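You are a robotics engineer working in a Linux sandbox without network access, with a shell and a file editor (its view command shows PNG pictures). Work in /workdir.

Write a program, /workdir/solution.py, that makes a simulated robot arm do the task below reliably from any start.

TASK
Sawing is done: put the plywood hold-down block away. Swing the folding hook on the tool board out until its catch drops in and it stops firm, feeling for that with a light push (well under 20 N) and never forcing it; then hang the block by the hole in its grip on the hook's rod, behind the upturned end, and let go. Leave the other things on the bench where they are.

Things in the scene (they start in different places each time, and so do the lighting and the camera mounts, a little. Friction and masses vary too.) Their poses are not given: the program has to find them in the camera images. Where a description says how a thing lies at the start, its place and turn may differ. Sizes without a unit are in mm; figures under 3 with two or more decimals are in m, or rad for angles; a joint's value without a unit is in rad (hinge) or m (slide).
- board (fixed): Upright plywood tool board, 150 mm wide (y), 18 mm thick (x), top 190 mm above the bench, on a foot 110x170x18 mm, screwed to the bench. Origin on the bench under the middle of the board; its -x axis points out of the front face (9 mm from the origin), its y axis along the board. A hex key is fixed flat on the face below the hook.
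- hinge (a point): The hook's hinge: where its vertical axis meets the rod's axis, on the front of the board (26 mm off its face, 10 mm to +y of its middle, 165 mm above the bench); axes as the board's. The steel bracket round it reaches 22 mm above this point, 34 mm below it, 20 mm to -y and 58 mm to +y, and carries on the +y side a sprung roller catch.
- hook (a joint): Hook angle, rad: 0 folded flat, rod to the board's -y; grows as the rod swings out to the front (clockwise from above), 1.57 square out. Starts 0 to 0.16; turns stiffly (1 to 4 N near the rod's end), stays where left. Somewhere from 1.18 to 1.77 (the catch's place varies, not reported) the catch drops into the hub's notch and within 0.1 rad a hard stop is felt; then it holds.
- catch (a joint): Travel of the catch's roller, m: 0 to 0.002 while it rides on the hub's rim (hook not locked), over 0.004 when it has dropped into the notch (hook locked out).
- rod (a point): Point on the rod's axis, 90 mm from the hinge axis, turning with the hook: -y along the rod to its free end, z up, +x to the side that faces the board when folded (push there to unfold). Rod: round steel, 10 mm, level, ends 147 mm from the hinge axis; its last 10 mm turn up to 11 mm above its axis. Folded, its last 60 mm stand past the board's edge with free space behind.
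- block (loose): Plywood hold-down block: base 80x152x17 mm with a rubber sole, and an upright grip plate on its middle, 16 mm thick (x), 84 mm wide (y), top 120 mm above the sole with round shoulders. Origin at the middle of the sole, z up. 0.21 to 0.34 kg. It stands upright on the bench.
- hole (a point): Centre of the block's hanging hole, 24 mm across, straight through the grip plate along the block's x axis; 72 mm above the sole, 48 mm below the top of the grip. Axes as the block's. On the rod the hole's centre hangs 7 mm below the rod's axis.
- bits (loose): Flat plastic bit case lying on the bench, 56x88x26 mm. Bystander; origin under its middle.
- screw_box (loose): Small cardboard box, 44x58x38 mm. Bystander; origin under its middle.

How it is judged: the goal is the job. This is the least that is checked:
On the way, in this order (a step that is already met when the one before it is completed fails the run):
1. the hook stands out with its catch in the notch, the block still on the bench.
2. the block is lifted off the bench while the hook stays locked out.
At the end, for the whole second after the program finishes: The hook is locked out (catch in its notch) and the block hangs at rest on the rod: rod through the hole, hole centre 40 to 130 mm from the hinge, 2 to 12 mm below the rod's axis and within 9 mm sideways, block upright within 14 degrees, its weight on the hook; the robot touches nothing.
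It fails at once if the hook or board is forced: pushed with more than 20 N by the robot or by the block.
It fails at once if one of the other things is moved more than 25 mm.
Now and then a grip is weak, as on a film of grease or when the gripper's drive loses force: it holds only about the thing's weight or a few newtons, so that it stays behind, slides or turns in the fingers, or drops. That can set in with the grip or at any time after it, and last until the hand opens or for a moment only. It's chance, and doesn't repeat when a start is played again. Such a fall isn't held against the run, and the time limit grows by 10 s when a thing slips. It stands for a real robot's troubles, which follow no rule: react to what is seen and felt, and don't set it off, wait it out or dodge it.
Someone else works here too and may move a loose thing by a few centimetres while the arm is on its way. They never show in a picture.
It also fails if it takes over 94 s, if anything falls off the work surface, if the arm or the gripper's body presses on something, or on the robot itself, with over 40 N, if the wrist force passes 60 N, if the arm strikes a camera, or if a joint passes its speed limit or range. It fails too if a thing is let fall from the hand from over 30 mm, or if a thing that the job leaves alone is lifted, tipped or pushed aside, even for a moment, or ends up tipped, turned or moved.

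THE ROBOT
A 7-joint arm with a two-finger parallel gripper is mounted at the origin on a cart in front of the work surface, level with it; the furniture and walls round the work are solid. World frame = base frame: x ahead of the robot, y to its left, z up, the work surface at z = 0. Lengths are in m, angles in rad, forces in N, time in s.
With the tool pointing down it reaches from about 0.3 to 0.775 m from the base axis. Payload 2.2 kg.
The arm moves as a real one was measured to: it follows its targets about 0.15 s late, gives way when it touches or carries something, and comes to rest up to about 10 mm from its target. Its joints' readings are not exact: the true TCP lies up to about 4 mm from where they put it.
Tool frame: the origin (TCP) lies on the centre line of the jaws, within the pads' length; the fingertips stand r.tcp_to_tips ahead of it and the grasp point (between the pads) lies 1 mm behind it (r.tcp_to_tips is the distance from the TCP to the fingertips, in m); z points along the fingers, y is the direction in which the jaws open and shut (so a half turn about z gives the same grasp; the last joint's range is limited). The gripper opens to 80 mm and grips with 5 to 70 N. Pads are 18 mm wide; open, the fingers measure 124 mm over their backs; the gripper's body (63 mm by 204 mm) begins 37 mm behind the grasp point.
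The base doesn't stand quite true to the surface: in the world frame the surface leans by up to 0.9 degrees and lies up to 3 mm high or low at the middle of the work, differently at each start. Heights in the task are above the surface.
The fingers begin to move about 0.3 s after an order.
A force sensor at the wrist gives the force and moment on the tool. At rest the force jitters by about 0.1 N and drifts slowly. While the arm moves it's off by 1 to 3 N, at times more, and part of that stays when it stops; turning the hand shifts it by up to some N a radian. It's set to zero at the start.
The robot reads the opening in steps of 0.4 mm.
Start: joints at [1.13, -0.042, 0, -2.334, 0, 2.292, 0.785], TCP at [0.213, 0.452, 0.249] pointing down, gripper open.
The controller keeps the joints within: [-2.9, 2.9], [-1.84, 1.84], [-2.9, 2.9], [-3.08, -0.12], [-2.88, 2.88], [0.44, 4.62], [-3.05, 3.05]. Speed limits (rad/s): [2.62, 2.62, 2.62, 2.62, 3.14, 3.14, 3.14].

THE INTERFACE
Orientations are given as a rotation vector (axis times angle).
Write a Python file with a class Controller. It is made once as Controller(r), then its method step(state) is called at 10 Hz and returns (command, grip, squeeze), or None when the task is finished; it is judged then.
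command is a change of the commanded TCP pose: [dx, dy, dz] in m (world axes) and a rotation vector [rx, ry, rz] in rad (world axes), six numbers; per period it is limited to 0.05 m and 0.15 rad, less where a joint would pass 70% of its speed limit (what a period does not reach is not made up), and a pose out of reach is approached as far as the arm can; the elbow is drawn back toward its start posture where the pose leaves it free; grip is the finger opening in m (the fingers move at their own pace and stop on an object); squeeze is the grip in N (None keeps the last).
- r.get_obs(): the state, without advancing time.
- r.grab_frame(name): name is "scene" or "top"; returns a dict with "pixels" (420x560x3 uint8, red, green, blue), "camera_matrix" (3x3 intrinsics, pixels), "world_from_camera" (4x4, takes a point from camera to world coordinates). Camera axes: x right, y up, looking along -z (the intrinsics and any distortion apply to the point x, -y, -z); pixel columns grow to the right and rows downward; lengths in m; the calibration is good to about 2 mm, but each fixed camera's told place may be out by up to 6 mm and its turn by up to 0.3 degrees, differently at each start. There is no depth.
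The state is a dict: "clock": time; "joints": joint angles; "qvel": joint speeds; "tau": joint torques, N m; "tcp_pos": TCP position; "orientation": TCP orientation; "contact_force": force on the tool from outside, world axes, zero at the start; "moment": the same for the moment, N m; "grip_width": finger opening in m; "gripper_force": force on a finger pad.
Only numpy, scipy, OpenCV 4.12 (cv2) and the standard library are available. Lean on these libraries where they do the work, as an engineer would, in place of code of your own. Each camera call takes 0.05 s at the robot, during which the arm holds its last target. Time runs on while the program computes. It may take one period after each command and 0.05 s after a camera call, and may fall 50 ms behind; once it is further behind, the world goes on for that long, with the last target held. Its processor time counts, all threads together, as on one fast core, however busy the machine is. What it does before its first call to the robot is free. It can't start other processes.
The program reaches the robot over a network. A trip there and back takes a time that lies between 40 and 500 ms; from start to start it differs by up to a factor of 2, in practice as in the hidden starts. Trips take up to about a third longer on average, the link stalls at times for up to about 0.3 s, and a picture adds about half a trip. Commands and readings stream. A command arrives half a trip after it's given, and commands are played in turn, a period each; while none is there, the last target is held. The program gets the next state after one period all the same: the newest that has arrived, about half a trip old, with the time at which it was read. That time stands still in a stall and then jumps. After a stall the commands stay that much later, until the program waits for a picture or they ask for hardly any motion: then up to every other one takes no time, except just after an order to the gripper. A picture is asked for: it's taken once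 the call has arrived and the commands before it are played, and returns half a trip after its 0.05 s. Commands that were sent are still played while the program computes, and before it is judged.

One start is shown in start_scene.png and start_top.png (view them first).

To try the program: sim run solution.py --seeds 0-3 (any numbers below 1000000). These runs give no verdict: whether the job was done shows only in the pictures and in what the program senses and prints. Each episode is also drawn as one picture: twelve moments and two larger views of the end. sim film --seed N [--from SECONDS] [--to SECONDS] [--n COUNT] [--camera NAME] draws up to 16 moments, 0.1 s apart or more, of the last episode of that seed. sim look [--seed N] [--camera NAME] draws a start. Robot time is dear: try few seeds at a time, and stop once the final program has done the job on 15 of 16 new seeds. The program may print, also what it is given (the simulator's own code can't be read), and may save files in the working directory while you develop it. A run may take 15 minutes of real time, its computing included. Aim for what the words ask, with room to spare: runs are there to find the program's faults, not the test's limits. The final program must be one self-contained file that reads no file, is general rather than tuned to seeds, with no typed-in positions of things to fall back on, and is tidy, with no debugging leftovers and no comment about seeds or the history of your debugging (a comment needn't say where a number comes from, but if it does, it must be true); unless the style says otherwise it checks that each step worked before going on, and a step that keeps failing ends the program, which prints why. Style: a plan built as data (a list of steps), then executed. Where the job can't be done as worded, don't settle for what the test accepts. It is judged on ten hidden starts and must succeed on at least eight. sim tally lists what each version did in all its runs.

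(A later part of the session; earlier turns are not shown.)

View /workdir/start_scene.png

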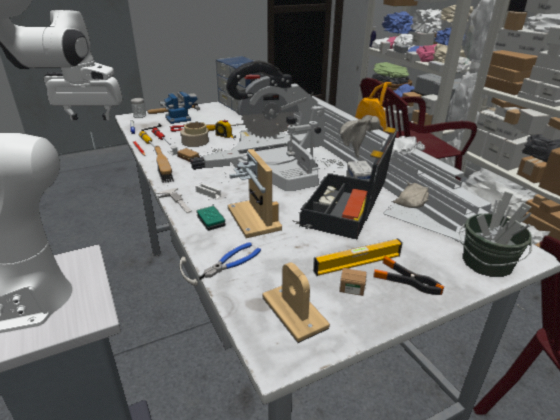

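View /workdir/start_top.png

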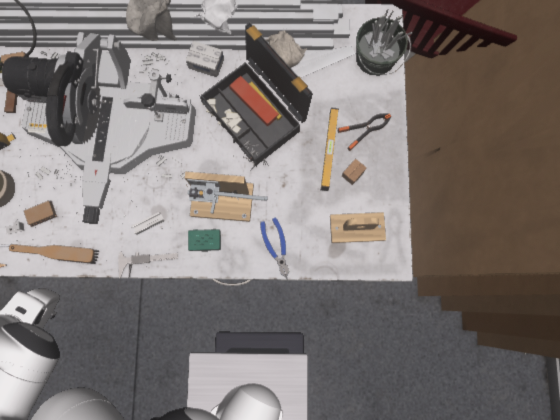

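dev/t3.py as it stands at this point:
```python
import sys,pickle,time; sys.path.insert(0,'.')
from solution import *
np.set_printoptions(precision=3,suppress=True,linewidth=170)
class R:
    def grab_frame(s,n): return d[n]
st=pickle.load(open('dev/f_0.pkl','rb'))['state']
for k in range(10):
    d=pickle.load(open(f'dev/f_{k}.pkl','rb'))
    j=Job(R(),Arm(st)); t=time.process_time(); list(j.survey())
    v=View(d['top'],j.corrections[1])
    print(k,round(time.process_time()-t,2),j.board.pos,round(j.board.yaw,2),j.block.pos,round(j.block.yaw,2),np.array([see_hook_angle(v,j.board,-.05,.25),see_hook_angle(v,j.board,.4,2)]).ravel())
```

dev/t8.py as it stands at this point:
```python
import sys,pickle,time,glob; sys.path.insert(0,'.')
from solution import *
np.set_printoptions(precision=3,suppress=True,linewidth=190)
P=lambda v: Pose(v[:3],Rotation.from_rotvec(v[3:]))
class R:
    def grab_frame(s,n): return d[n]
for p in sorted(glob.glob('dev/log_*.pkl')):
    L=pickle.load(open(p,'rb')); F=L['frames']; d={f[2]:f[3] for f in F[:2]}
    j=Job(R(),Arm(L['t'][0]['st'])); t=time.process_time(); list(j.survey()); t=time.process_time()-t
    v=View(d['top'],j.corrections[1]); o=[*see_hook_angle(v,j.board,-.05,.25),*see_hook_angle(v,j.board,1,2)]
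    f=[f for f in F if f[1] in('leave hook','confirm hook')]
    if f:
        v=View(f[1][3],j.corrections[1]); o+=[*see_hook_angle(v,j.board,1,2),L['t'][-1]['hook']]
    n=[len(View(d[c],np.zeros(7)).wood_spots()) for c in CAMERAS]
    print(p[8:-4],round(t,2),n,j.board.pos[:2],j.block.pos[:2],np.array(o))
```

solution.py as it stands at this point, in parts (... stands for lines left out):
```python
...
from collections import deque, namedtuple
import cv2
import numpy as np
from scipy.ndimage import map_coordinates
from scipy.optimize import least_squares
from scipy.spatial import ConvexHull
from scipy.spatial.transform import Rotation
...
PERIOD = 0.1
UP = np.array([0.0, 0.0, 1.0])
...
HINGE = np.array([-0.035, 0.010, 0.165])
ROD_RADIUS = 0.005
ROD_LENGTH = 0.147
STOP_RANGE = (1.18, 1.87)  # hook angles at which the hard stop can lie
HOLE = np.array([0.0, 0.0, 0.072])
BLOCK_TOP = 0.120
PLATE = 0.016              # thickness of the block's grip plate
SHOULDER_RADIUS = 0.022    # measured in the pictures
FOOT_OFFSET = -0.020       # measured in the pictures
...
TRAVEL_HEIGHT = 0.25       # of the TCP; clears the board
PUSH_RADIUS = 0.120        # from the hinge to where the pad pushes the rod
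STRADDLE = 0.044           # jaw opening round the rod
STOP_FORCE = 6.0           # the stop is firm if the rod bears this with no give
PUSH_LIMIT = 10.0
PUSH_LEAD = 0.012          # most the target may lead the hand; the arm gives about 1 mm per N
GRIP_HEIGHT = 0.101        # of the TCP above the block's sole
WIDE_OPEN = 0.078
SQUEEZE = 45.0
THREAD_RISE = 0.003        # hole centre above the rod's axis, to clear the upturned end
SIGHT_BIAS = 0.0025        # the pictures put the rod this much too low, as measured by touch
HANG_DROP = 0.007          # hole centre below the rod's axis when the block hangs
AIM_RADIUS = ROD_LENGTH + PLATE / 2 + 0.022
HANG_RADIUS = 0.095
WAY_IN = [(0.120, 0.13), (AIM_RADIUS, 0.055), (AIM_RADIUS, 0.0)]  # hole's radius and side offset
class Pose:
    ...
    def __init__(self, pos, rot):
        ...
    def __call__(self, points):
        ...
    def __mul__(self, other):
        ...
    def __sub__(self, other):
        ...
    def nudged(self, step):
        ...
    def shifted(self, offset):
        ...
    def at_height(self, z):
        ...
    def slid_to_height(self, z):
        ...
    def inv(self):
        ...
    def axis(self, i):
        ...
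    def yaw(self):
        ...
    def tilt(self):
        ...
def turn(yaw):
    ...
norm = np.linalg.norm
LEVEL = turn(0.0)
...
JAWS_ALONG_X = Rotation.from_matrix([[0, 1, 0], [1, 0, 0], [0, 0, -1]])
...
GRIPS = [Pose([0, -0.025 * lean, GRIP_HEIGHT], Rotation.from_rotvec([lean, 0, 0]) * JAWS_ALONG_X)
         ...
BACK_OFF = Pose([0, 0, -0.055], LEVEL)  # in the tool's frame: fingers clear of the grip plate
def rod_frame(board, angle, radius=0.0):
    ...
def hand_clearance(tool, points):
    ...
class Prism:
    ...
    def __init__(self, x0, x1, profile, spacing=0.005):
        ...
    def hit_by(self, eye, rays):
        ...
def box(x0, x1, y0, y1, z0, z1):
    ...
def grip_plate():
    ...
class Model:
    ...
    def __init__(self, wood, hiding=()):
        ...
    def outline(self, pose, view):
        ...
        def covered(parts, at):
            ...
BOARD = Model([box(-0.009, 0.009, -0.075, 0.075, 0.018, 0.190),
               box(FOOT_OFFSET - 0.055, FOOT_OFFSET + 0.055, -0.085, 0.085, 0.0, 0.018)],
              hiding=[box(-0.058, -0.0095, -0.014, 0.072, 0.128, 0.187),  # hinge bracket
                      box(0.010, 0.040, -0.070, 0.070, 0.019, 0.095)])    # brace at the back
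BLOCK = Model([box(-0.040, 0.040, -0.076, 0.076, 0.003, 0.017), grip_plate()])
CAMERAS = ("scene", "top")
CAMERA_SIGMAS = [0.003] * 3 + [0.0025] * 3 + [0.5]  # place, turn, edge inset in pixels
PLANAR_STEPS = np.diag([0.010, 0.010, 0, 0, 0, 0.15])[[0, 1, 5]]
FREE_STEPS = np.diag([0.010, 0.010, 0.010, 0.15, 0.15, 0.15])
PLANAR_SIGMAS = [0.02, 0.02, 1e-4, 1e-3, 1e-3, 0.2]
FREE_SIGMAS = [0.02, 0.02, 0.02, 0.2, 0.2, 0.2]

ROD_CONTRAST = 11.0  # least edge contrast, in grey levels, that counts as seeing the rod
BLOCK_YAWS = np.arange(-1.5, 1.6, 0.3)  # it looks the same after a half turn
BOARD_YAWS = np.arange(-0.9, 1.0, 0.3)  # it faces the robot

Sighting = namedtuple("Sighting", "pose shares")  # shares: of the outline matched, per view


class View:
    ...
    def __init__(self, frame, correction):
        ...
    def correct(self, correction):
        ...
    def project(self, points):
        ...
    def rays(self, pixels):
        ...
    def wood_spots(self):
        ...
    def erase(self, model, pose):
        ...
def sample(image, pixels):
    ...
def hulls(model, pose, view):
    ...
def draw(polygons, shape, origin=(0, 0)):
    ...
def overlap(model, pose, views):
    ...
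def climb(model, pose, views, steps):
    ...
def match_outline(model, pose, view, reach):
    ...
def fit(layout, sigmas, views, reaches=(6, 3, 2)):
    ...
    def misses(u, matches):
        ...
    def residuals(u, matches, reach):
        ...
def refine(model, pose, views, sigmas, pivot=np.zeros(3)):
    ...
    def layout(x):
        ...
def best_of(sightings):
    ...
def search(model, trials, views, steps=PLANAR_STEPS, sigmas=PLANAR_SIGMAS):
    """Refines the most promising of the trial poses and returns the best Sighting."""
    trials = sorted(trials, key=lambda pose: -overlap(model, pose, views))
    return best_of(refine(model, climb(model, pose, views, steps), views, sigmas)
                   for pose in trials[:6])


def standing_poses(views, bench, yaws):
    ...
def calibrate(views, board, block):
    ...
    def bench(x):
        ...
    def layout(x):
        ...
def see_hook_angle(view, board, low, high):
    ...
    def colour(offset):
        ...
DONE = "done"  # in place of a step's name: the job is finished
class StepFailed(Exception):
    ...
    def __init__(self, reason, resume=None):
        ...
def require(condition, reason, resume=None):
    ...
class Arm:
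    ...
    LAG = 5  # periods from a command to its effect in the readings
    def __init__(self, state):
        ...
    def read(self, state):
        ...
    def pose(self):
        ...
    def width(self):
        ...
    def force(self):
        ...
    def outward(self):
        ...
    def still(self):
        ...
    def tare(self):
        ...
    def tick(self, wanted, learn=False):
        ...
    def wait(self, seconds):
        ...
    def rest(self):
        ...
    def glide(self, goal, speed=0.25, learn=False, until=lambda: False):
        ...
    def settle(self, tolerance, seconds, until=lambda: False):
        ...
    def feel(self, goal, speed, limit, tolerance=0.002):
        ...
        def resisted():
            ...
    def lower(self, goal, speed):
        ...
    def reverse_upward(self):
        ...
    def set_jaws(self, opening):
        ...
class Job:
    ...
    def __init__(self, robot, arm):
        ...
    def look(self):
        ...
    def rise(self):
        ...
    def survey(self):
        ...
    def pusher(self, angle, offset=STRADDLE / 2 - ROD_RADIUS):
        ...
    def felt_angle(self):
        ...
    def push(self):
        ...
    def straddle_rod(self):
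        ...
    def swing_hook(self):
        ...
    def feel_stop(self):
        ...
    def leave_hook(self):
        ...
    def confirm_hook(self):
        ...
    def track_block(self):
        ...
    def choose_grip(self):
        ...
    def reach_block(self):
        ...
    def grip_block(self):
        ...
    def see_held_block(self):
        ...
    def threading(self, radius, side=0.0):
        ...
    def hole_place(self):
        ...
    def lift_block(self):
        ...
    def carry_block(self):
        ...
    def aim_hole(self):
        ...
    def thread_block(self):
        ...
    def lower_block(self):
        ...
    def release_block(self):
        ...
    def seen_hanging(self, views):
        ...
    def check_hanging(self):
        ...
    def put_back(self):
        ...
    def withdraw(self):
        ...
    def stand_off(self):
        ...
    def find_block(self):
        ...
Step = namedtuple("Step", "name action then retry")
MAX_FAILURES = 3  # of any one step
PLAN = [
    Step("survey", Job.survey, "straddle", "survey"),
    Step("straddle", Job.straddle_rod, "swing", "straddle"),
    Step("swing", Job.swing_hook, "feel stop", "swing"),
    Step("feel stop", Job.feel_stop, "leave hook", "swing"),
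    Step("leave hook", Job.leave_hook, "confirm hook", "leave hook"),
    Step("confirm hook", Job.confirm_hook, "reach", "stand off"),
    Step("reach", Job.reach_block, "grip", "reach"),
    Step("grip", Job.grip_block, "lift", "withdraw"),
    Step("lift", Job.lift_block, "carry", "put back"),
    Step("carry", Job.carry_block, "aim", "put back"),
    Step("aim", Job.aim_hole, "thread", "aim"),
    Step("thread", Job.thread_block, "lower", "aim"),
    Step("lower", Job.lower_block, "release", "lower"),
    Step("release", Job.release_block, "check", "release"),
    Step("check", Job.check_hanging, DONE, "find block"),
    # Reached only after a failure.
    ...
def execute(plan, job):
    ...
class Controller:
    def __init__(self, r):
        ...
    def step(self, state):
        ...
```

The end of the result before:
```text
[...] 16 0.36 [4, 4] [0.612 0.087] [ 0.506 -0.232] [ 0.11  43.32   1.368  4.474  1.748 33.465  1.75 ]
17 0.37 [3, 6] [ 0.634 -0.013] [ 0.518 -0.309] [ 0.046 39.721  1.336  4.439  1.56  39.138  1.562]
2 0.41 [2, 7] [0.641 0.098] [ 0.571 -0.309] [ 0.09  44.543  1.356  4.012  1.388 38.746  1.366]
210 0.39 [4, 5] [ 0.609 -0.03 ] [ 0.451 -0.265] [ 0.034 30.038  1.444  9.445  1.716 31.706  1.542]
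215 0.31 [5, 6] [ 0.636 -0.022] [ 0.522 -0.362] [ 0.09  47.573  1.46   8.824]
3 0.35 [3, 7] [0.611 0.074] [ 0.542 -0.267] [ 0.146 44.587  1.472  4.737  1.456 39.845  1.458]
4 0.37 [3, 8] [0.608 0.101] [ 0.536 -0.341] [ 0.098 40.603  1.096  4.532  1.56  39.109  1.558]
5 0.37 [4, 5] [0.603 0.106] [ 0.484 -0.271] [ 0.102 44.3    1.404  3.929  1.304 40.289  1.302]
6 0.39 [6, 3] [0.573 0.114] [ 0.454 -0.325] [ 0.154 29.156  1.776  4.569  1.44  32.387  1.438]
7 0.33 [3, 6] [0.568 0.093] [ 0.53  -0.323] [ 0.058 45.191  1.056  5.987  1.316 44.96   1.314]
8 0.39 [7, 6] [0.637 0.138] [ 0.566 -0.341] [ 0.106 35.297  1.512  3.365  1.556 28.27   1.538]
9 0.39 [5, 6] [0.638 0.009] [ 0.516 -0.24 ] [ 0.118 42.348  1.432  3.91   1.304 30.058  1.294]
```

```bash
cd /workdir; python3 - <<'E'
s=open('solution.py').read()
def rep(a,b,n=1):
    global s
    assert s.count(a)==n,(s.count(a),a)
    s=s.replace(a,b)
rep("ROD_CONTRAST = 11.0","ROD_CONTRAST = 15.0")
rep("""    trials = sorted(trials, key=lambda pose: -overlap(model, pose, views))
    return best_of(refine(model, climb(model, pose, views, steps), views, sigmas)
                   for pose in trials[:6])
""","""    chosen = []
    for pose in sorted(trials, key=lambda pose: -overlap(model, pose, views)):
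        if sum(norm(pose.pos - other.pos) < 0.05 for other in chosen) < 3:  # no spot takes all
            chosen.append(pose)
    return best_of(refine(model, climb(model, pose, views, steps), views, sigmas)
                   for pose in chosen[:9])
""")
open('solution.py','w').write(s)
E
cat > dev/t9.py <<'E'
import sys,pickle,time,glob; sys.path.insert(0,'.')
from solution import *
from multiprocessing import Pool
class R:
    def __init__(s,d): s.d=d
    def grab_frame(s,n): return s.d[n]
st=pickle.load(open('dev/f_0.pkl','rb'))['state']
def one(p):
    L=pickle.load(open(p,'rb')); d={f[2]:f[3] for f in L['frames'][:2]}
    rng=np.random.default_rng(len(p)+int(p[8:-4])); j=Job(R(d),Arm(st)); list(j.survey()); out=[]
    for k in range(10):
        g=rng.uniform(.7,1.12); e={n:dict(f,pixels=np.clip(f['pixels']*g*rng.uniform(.94,1.06,3)+rng.normal(0,2,f['pixels'].shape),0,255).astype(np.uint8)) for n,f in d.items()}
        m=Job(R(e),Arm(st))
        try: list(m.survey()); out.append(max(norm((m.board-j.board)[:3]),norm((m.block-j.block)[:3]))*1e3)
        except StepFailed as x: out.append(99)
    return p[8:-4],np.round(out,1)
if __name__=='__main__':
    for r in Pool(4).map(one,sorted(glob.glob('dev/log_*.pkl'))): print(*r)
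E
OMP_NUM_THREADS=1 python3 dev/t9.py; python3 dev/t6.py | cut -c1-150 | head -14
```

```text
0 [0.1 0.2 0.2 0.1 0.1 0.1 0.1 0.3 0.1 0.2]
1 [0.1 0.  0.5 0.1 0.1 0.1 0.1 0.1 0.1 0.1]
10 [0.1 0.2 0.3 0.1 0.2 0.1 0.4 0.4 0.1 0.3]
101 [0.1 0.2 0.1 0.2 0.2 0.1 0.2 0.1 0.1 0.2]
11 [0.2 0.2 0.3 0.2 0.3 0.1 0.2 0.2 0.3 0.3]
12 [0.3 0.2 0.1 0.2 0.1 0.1 0.1 0.2 0.  0.1]
13 [0.1 0.1 0.1 0.1 0.1 0.1 0.1 0.2 0.  0.2]
14 [0.1 0.2 0.1 0.1 0.1 0.5 0.2 0.3 0.2 0.1]
15 [0.3 0.2 1.2 0.1 0.1 0.2 0.2 0.1 0.1 0.1]
16 [0.1 0.2 0.2 0.1 0.2 0.1 0.1 0.3 0.1 0.2]
17 [0.1 0.1 0.2 0.1 0.1 0.2 0.1 0.1 0.1 0. ]
2 [0.1 0.3 0.2 0.1 0.1 0.2 0.3 0.1 0.1 0.2]
210 [0.1 0.2 0.3 0.2 0.5 0.4 0.  0.2 0.4 0.1]
215 [0.1 0.1 0.1 0.1 0.1 0.1 0.1 0.1 0.2 0.1]
3 [0.1 0.1 0.1 0.2 0.1 0.6 0.4 0.1 0.2 0.1]
4 [0.1 0.2 0.2 0.1 0.1 0.2 0.2 0.2 0.1 0.1]
5 [0.1 0.3 0.1 0.3 0.1 0.1 0.1 0.1 0.1 0.1]
6 [0.1 0.1 0.1 0.2 0.1 0.1 0.2 0.2 0.  0.1]
7 [0.1 0.3 0.1 0.1 0.1 0.3 0.1 0.1 0.8 0. ]
8 [0.3 0.4 0.1 0.4 0.2 0.5 0.3 0.2 0.1 0.2]
9 [0.1 0.2 0.1 0.1 0.1 0.1 0.1 0.1 0.1 0.1]
0 [  0.6 -93.5  -4.2   0.3 -93.6  -4.5]  trk 0.2/0.02 trk 0.1/0.20 lift [-0.5  1.9 -0.9] aim [-2.5  0.2 -1.9]
1 [  1.1 -96.4  -4.7   0.7 -96.6  -4.6]  trk 0.2/0.02 trk 0.1/0.01 lift [-0.  2.  0.] aim [-0.8  2.8 -2. ]
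2 [  1.6 -94.5  -5.3   1.5 -94.4  -5.5]  trk 18.9/0.02 trk 0.3/0.19 lift [-0.  -1.2  1.6] aim [-0.1 -1.   0.9]
3 [  1.3 -95.9  -5.3   1.  -96.5  -6. ]  trk 24.8/0.19 trk 0.1/0.18 lift [ 3.8  1.8 -0.6] aim [1.6 3.1 1.4]
4 [  2.3 -93.6  -2.6  -0.2 -93.1  -5.1]  trk 0.2/0.02 trk 0.1/0.21 lift [0.5 0.3 0.6] aim [ 3.6  2.5 -1. ]
5 [  0.7 -94.7  -4.   -0.1 -94.7  -5. ]  trk 0.3/0.02 trk 0.2/0.02 lift [ 1.4 -1.1  1.5] aim [0.4 0.4 2. ]
6 [  1.7 -94.8  -4.1   0.6 -94.4  -4.4]  trk 0.1/0.03 trk 0.1/0.02 lift [-0.8  1.1 -0.8] aim [ 1.5  1.7 -1.2]
7 [  2.1 -94.7  -4.2   1.2 -94.6  -4.7]  trk 0.3/0.02 trk 0.1/0.20 lift [ 3.1  2.5 -1.1] aim [2.9 3.6 1.2]
8 [  1.5 -94.9  -4.7   1.4 -95.   -4.8]  trk 15.9/0.18 trk 0.3/0.16 lift [-1.1  1.8 -1.9] aim [-1.4  2.1 -0.2]
9 [  0.8 -95.2  -5.1   0.9 -95.   -4.5]  trk 21.9/0.03 trk 0.1/0.02 lift [-1.4  0.5  0.6] aim [-1.4  1.4 -1.1]
10 [  0.7 -95.3  -4.5   0.5 -95.3  -4. ]  trk 0.1/0.02 trk 0.2/0.02 lift [-1.9  0.1  0.3] aim [-1.9  1.8 -1. ]
11 [  0.6 -94.8  -3.6  -1.4 -95.3  -5.5]  trk 0.1/0.02 trk 0.1/0.16 trk 5.9/0.02 trk 0.1/0.16 lift [ 5.1 -0.5  1.8] aim [ 7.   2.6 -0.1]
13 [  0.5 -98.8  -5.    0.3 -98.   -5.1]  trk 32.5/0.20 trk 0.0/0.03 trk 0.0/0.03 trk 0.1/0.03 lift [-0.8  0.8  0.1] FAIL the block has slipped in the
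[  1.2 -95.2  -4.4   0.5 -95.1  -4.9] [0.6 1.3 0.7 0.8 1.3 0.5]
```

```bash
cd /workdir; awk 'length>100' solution.py; for r in 210 215 300-303 304-307; do sim run solution.py --seeds $r | grep -v 'drawn\|printed'; done
```

```text
seed 210: ran (56.57 s, 0.54 s of it while the program computed)
  peaks (forces smoothed over 0.04 s; joint_speed as a share of its limit): {'wrist_N': 10.9, 'joint_speed': 0.36}; upsets: ['block was moved 23 mm at 8.1 s']
    The block hangs 96 mm from the hinge, hole 7.2 mm below the rod's axis and 1.0 mm aside, tilted 0.7 degrees; hook at 1.71 rad.
1 run
seed 215: ran (56.52 s, 0.39 s of it while the program computed)
  peaks (forces smoothed over 0.04 s; joint_speed as a share of its limit): {'wrist_N': 10.65, 'joint_speed': 0.39}; upsets: ['block was moved 25 mm at 25.2 s']
    The block hangs 95 mm from the hinge, hole 6.6 mm below the rod's axis and 0.7 mm aside, tilted 1.0 degrees; hook at 1.71 rad.
1 run
seed 300: ran (53.65 s, 0.36 s of it while the program computed)
  peaks (forces smoothed over 0.04 s; joint_speed as a share of its limit): {'wrist_N': 10.94, 'joint_speed': 0.46}; upsets: ['block was moved 15 mm at 22.4 s']
    The block hangs 96 mm from the hinge, hole 7.8 mm below the rod's axis and 1.7 mm aside, tilted 0.4 degrees; hook at 1.34 rad.
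seed 301: ran (52.13 s, 0.39 s of it while the program computed)
  peaks (forces smoothed over 0.04 s; joint_speed as a share of its limit): {'wrist_N': 11.53, 'joint_speed': 0.44}; upsets: ['block was moved 23 mm at 21.6 s']
    The block hangs 95 mm from the hinge, hole 7.2 mm below the rod's axis and 0.6 mm aside, tilted 0.8 degrees; hook at 1.39 rad.
seed 302: ran (55.3 s, 0.47 s of it while the program computed)
  peaks (forces smoothed over 0.04 s; joint_speed as a share of its limit): {'wrist_N': 8.57, 'joint_speed': 0.38}; upsets: ['block was moved 35 mm at 22.9 s']
    The block hangs 95 mm from the hinge, hole 8.4 mm below the rod's axis and 0.4 mm aside, tilted 0.3 degrees; hook at 1.42 rad.
seed 303: ran (54.01 s, 0.36 s of it while the program computed)
  peaks (forces smoothed over 0.04 s; joint_speed as a share of its limit): {'wrist_N': 7.98, 'joint_speed': 0.46}
    The block hangs 96 mm from the hinge, hole 8.4 mm below the rod's axis and -0.8 mm aside, tilted 1.1 degrees; hook at 1.69 rad.
4 run
seed 304: ran (51.82 s, 0.61 s of it while the program computed)
  peaks (forces smoothed over 0.04 s; joint_speed as a share of its limit): {'wrist_N': 14.36, 'joint_speed': 0.4}
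    The block hangs 96 mm from the hinge, hole 6.9 mm below the rod's axis and 1.0 mm aside, tilted 0.5 degrees; hook at 1.36 rad.
seed 305: ran (55.88 s, 0.46 s of it while the program computed)
  peaks (forces smoothed over 0.04 s; joint_speed as a share of its limit): {'wrist_N': 11.96, 'joint_speed': 0.39}; upsets: ['block was moved 32 mm at 4.1 s']
    The block hangs 96 mm from the hinge, hole 6.9 mm below the rod's axis and 0.6 mm aside, tilted 0.9 degrees; hook at 1.44 rad.
seed 306: ran (67.98 s, 0.36 s of it while the program computed)
  peaks (forces smoothed over 0.04 s; joint_speed as a share of its limit): {'wrist_N': 9.5, 'joint_speed': 0.45}; upsets: ['block was moved 31 mm at 25.8 s']
    36.1 s, step 'lift': the block has left the fingers
    The block hangs 97 mm from the hinge, hole 7.7 mm below the rod's axis and -0.2 mm aside, tilted 0.7 degrees; hook at 1.68 rad.
seed 307: ran (56.18 s, 0.29 s of it while the program computed)
  peaks (forces smoothed over 0.04 s; joint_speed as a share of its limit): {'wrist_N': 12.46, 'joint_speed': 0.39}
    The block hangs 98 mm from the hinge, hole 6.7 mm below the rod's axis and 0.8 mm aside, tilted 1.1 degrees; hook at 1.57 rad.
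4 run
```

```bash
cd /workdir; for r in 308-311 312-315; do sim run solution.py --seeds $r | grep -v 'drawn\|printed'; done; sim tally | tail -2; python3 - <<'E'
import cv2,glob,numpy as np
T=[]
for s in range(300,316):
    im=cv2.imread(glob.glob(f'/workdir/pics/film_*_{s}.png')[0])[675:,600:][110:300,170:400]
    im=cv2.resize(im,None,fx=2,fy=2,interpolation=cv2.INTER_CUBIC); cv2.putText(im,str(s),(5,22),0,.7,(0,255,255),2); T.append(im)
cv2.imwrite('/workdir/dev/c.png',np.vstack([np.hstack(T[i:i+4]) for i in range(0,16,4)]))
E
grep -n -i "seed\|debug\|open(" solution.py
```

View /workdir/dev/c.png

```text
seed 308: ran (67.03 s, 0.6 s of it while the program computed)
  peaks (forces smoothed over 0.04 s; joint_speed as a share of its limit): {'wrist_N': 9.09, 'joint_speed': 0.45}; upsets: ['block was moved 21 mm at 25.7 s']
    34.5 s, step 'lift': the block has left the fingers
    The block hangs 97 mm from the hinge, hole 8.5 mm below the rod's axis and 0.4 mm aside, tilted 0.1 degrees; hook at 1.71 rad.
seed 309: ran (52.07 s, 0.38 s of it while the program computed)
  peaks (forces smoothed over 0.04 s; joint_speed as a share of its limit): {'wrist_N': 10.23, 'joint_speed': 0.4}
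    The block hangs 97 mm from the hinge, hole 6.7 mm below the rod's axis and 1.2 mm aside, tilted 1.0 degrees; hook at 1.44 rad.
seed 310: ran (55.04 s, 0.35 s of it while the program computed)
  peaks (forces smoothed over 0.04 s; joint_speed as a share of its limit): {'wrist_N': 10.28, 'joint_speed': 0.43}
    The block hangs 94 mm from the hinge, hole 7.2 mm below the rod's axis and 0.3 mm aside, tilted 1.0 degrees; hook at 1.64 rad.
seed 311: ran (55.0 s, 0.48 s of it while the program computed)
  peaks (forces smoothed over 0.04 s; joint_speed as a share of its limit): {'wrist_N': 7.76, 'joint_speed': 0.47}
    The block hangs 95 mm from the hinge, hole 7.1 mm below the rod's axis and 1.5 mm aside, tilted 0.2 degrees; hook at 1.62 rad.
4 run
seed 312: ran (58.28 s, 0.53 s of it while the program computed)
  peaks (forces smoothed over 0.04 s; joint_speed as a share of its limit): {'wrist_N': 8.08, 'joint_speed': 0.38}; upsets: ['block was moved 31 mm at 27.7 s']
    The block hangs 97 mm from the hinge, hole 8.3 mm below the rod's axis and 0.1 mm aside, tilted 1.3 degrees; hook at 1.63 rad.
seed 313: ran (54.35 s, 0.24 s of it while the program computed)
  peaks (forces smoothed over 0.04 s; joint_speed as a share of its limit): {'wrist_N': 8.66, 'joint_speed': 0.46}; upsets: ['block was moved 16 mm at 22.9 s']
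    The block hangs 97 mm from the hinge, hole 8.0 mm below the rod's axis and 0.1 mm aside, tilted 0.5 degrees; hook at 1.58 rad.
seed 314: ran (59.75 s, 0.57 s of it while the program computed)
  peaks (forces smoothed over 0.04 s; joint_speed as a share of its limit): {'wrist_N': 10.01, 'joint_speed': 0.41}; upsets: ['block was moved 18 mm at 26.1 s']
    The block hangs 100 mm from the hinge, hole 8.4 mm below the rod's axis and 0.2 mm aside, tilted 0.1 degrees; hook at 1.71 rad.
seed 315: ran (51.96 s, 0.47 s of it while the program computed)
  peaks (forces smoothed over 0.04 s; joint_speed as a share of its limit): {'wrist_N': 10.64, 'joint_speed': 0.41}
    The block hangs 95 mm from the hinge, hole 7.8 mm below the rod's axis and 0.4 mm aside, tilted 0.8 degrees; hook at 1.28 rad.
4 run
version 17, dev/logged.py: 2 runs, on seeds 210,215; peak wrist force 13 N, highest fall 0 mm, largest shift of a thing to be left alone 0 mm
version 18, solution.py as it stands: 18 runs, on seeds 210,215,300-315; peak wrist force 14 N, highest fall 0 mm, largest shift of a thing to be left alone 0 mm
```

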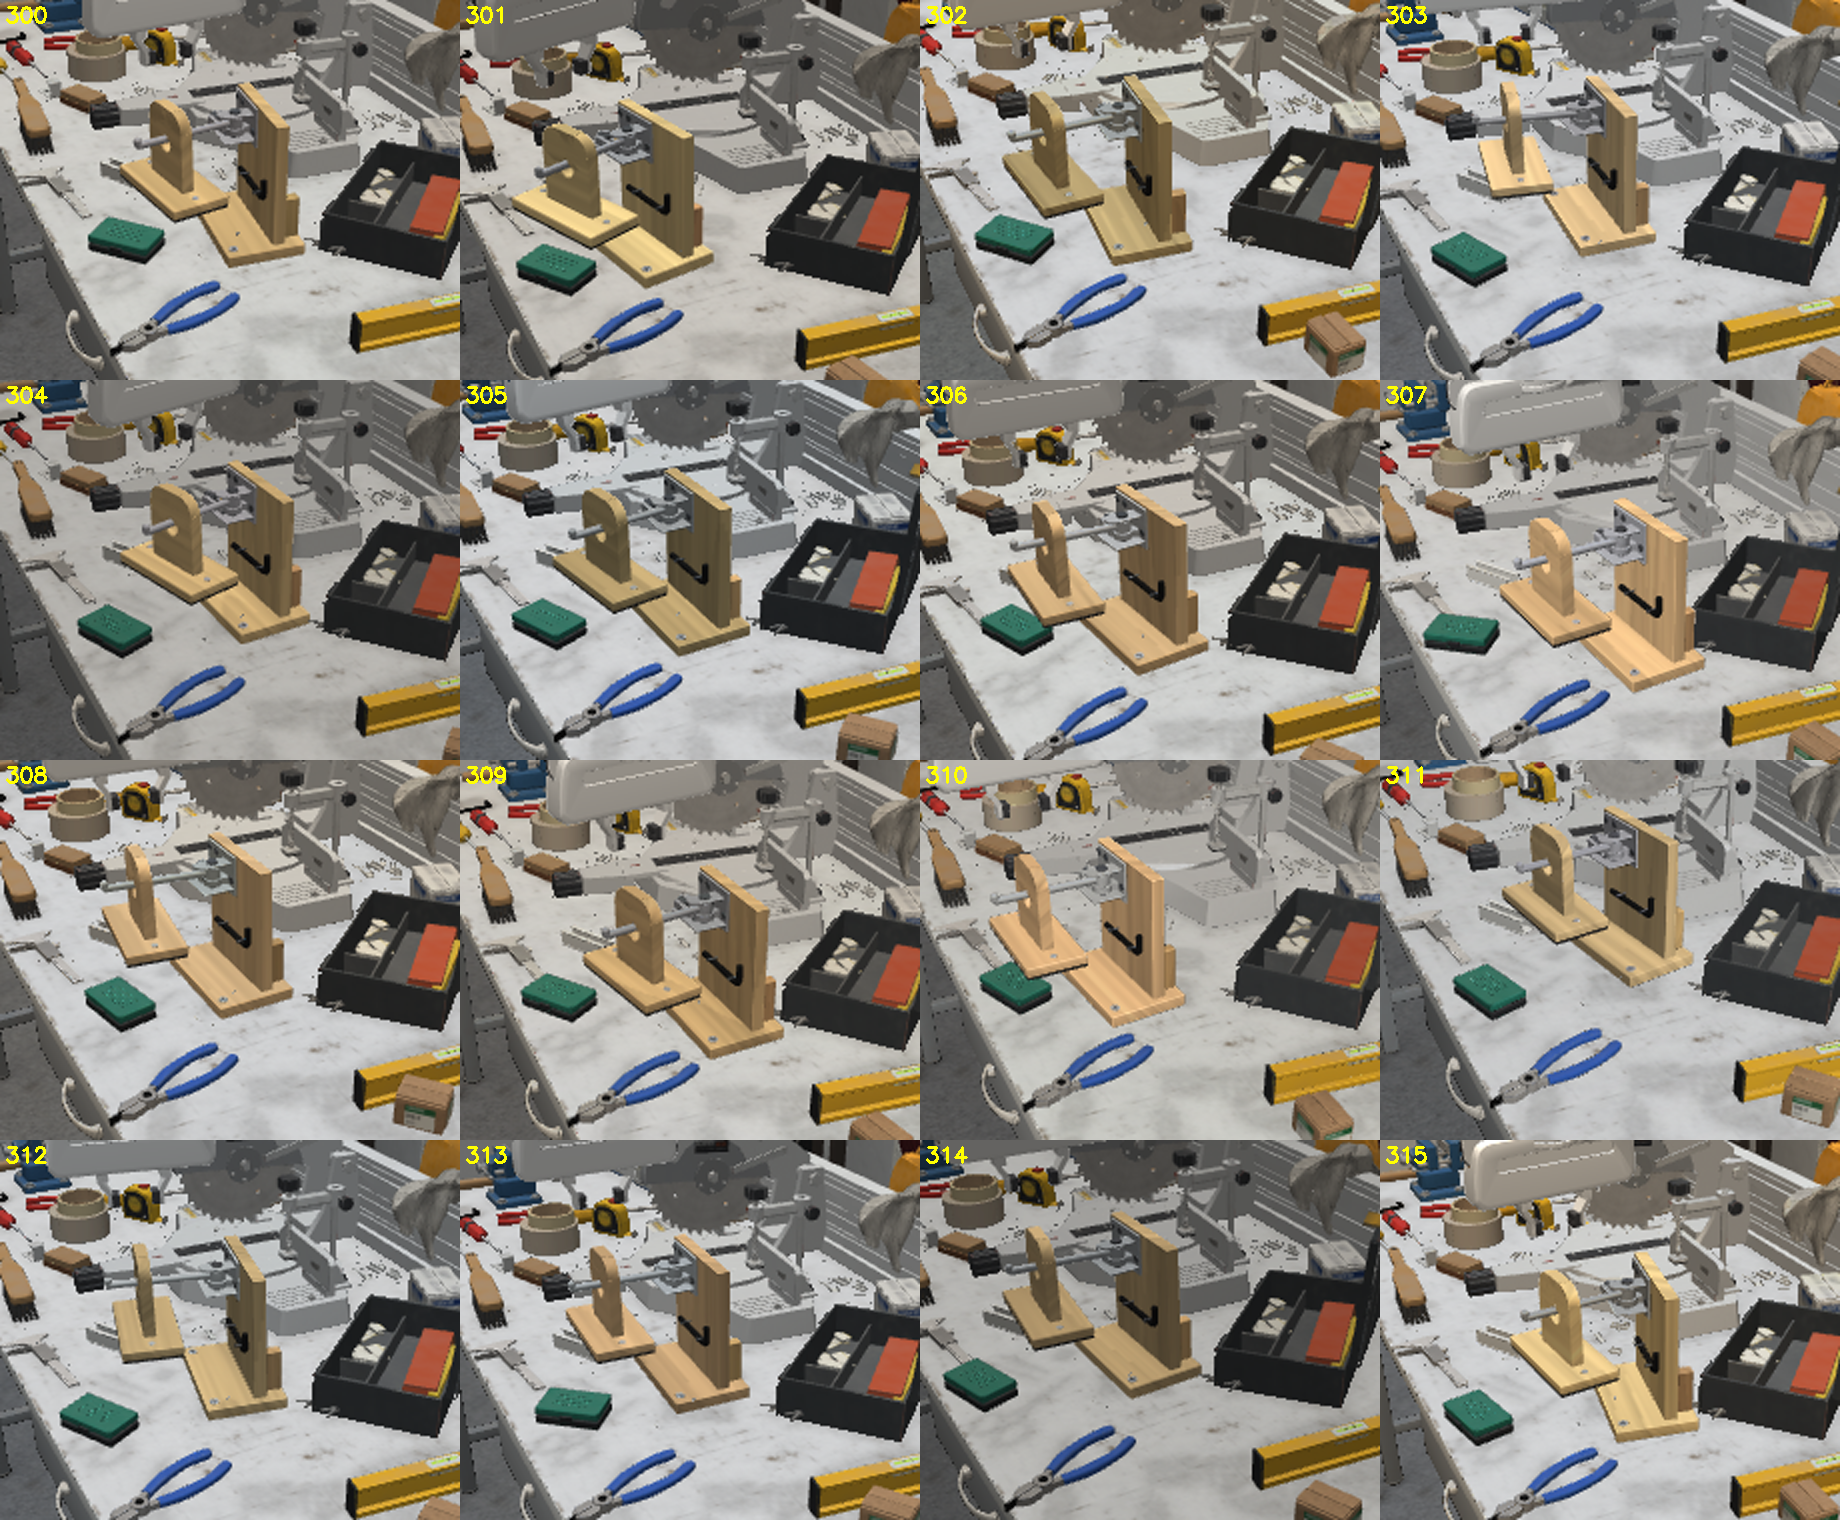

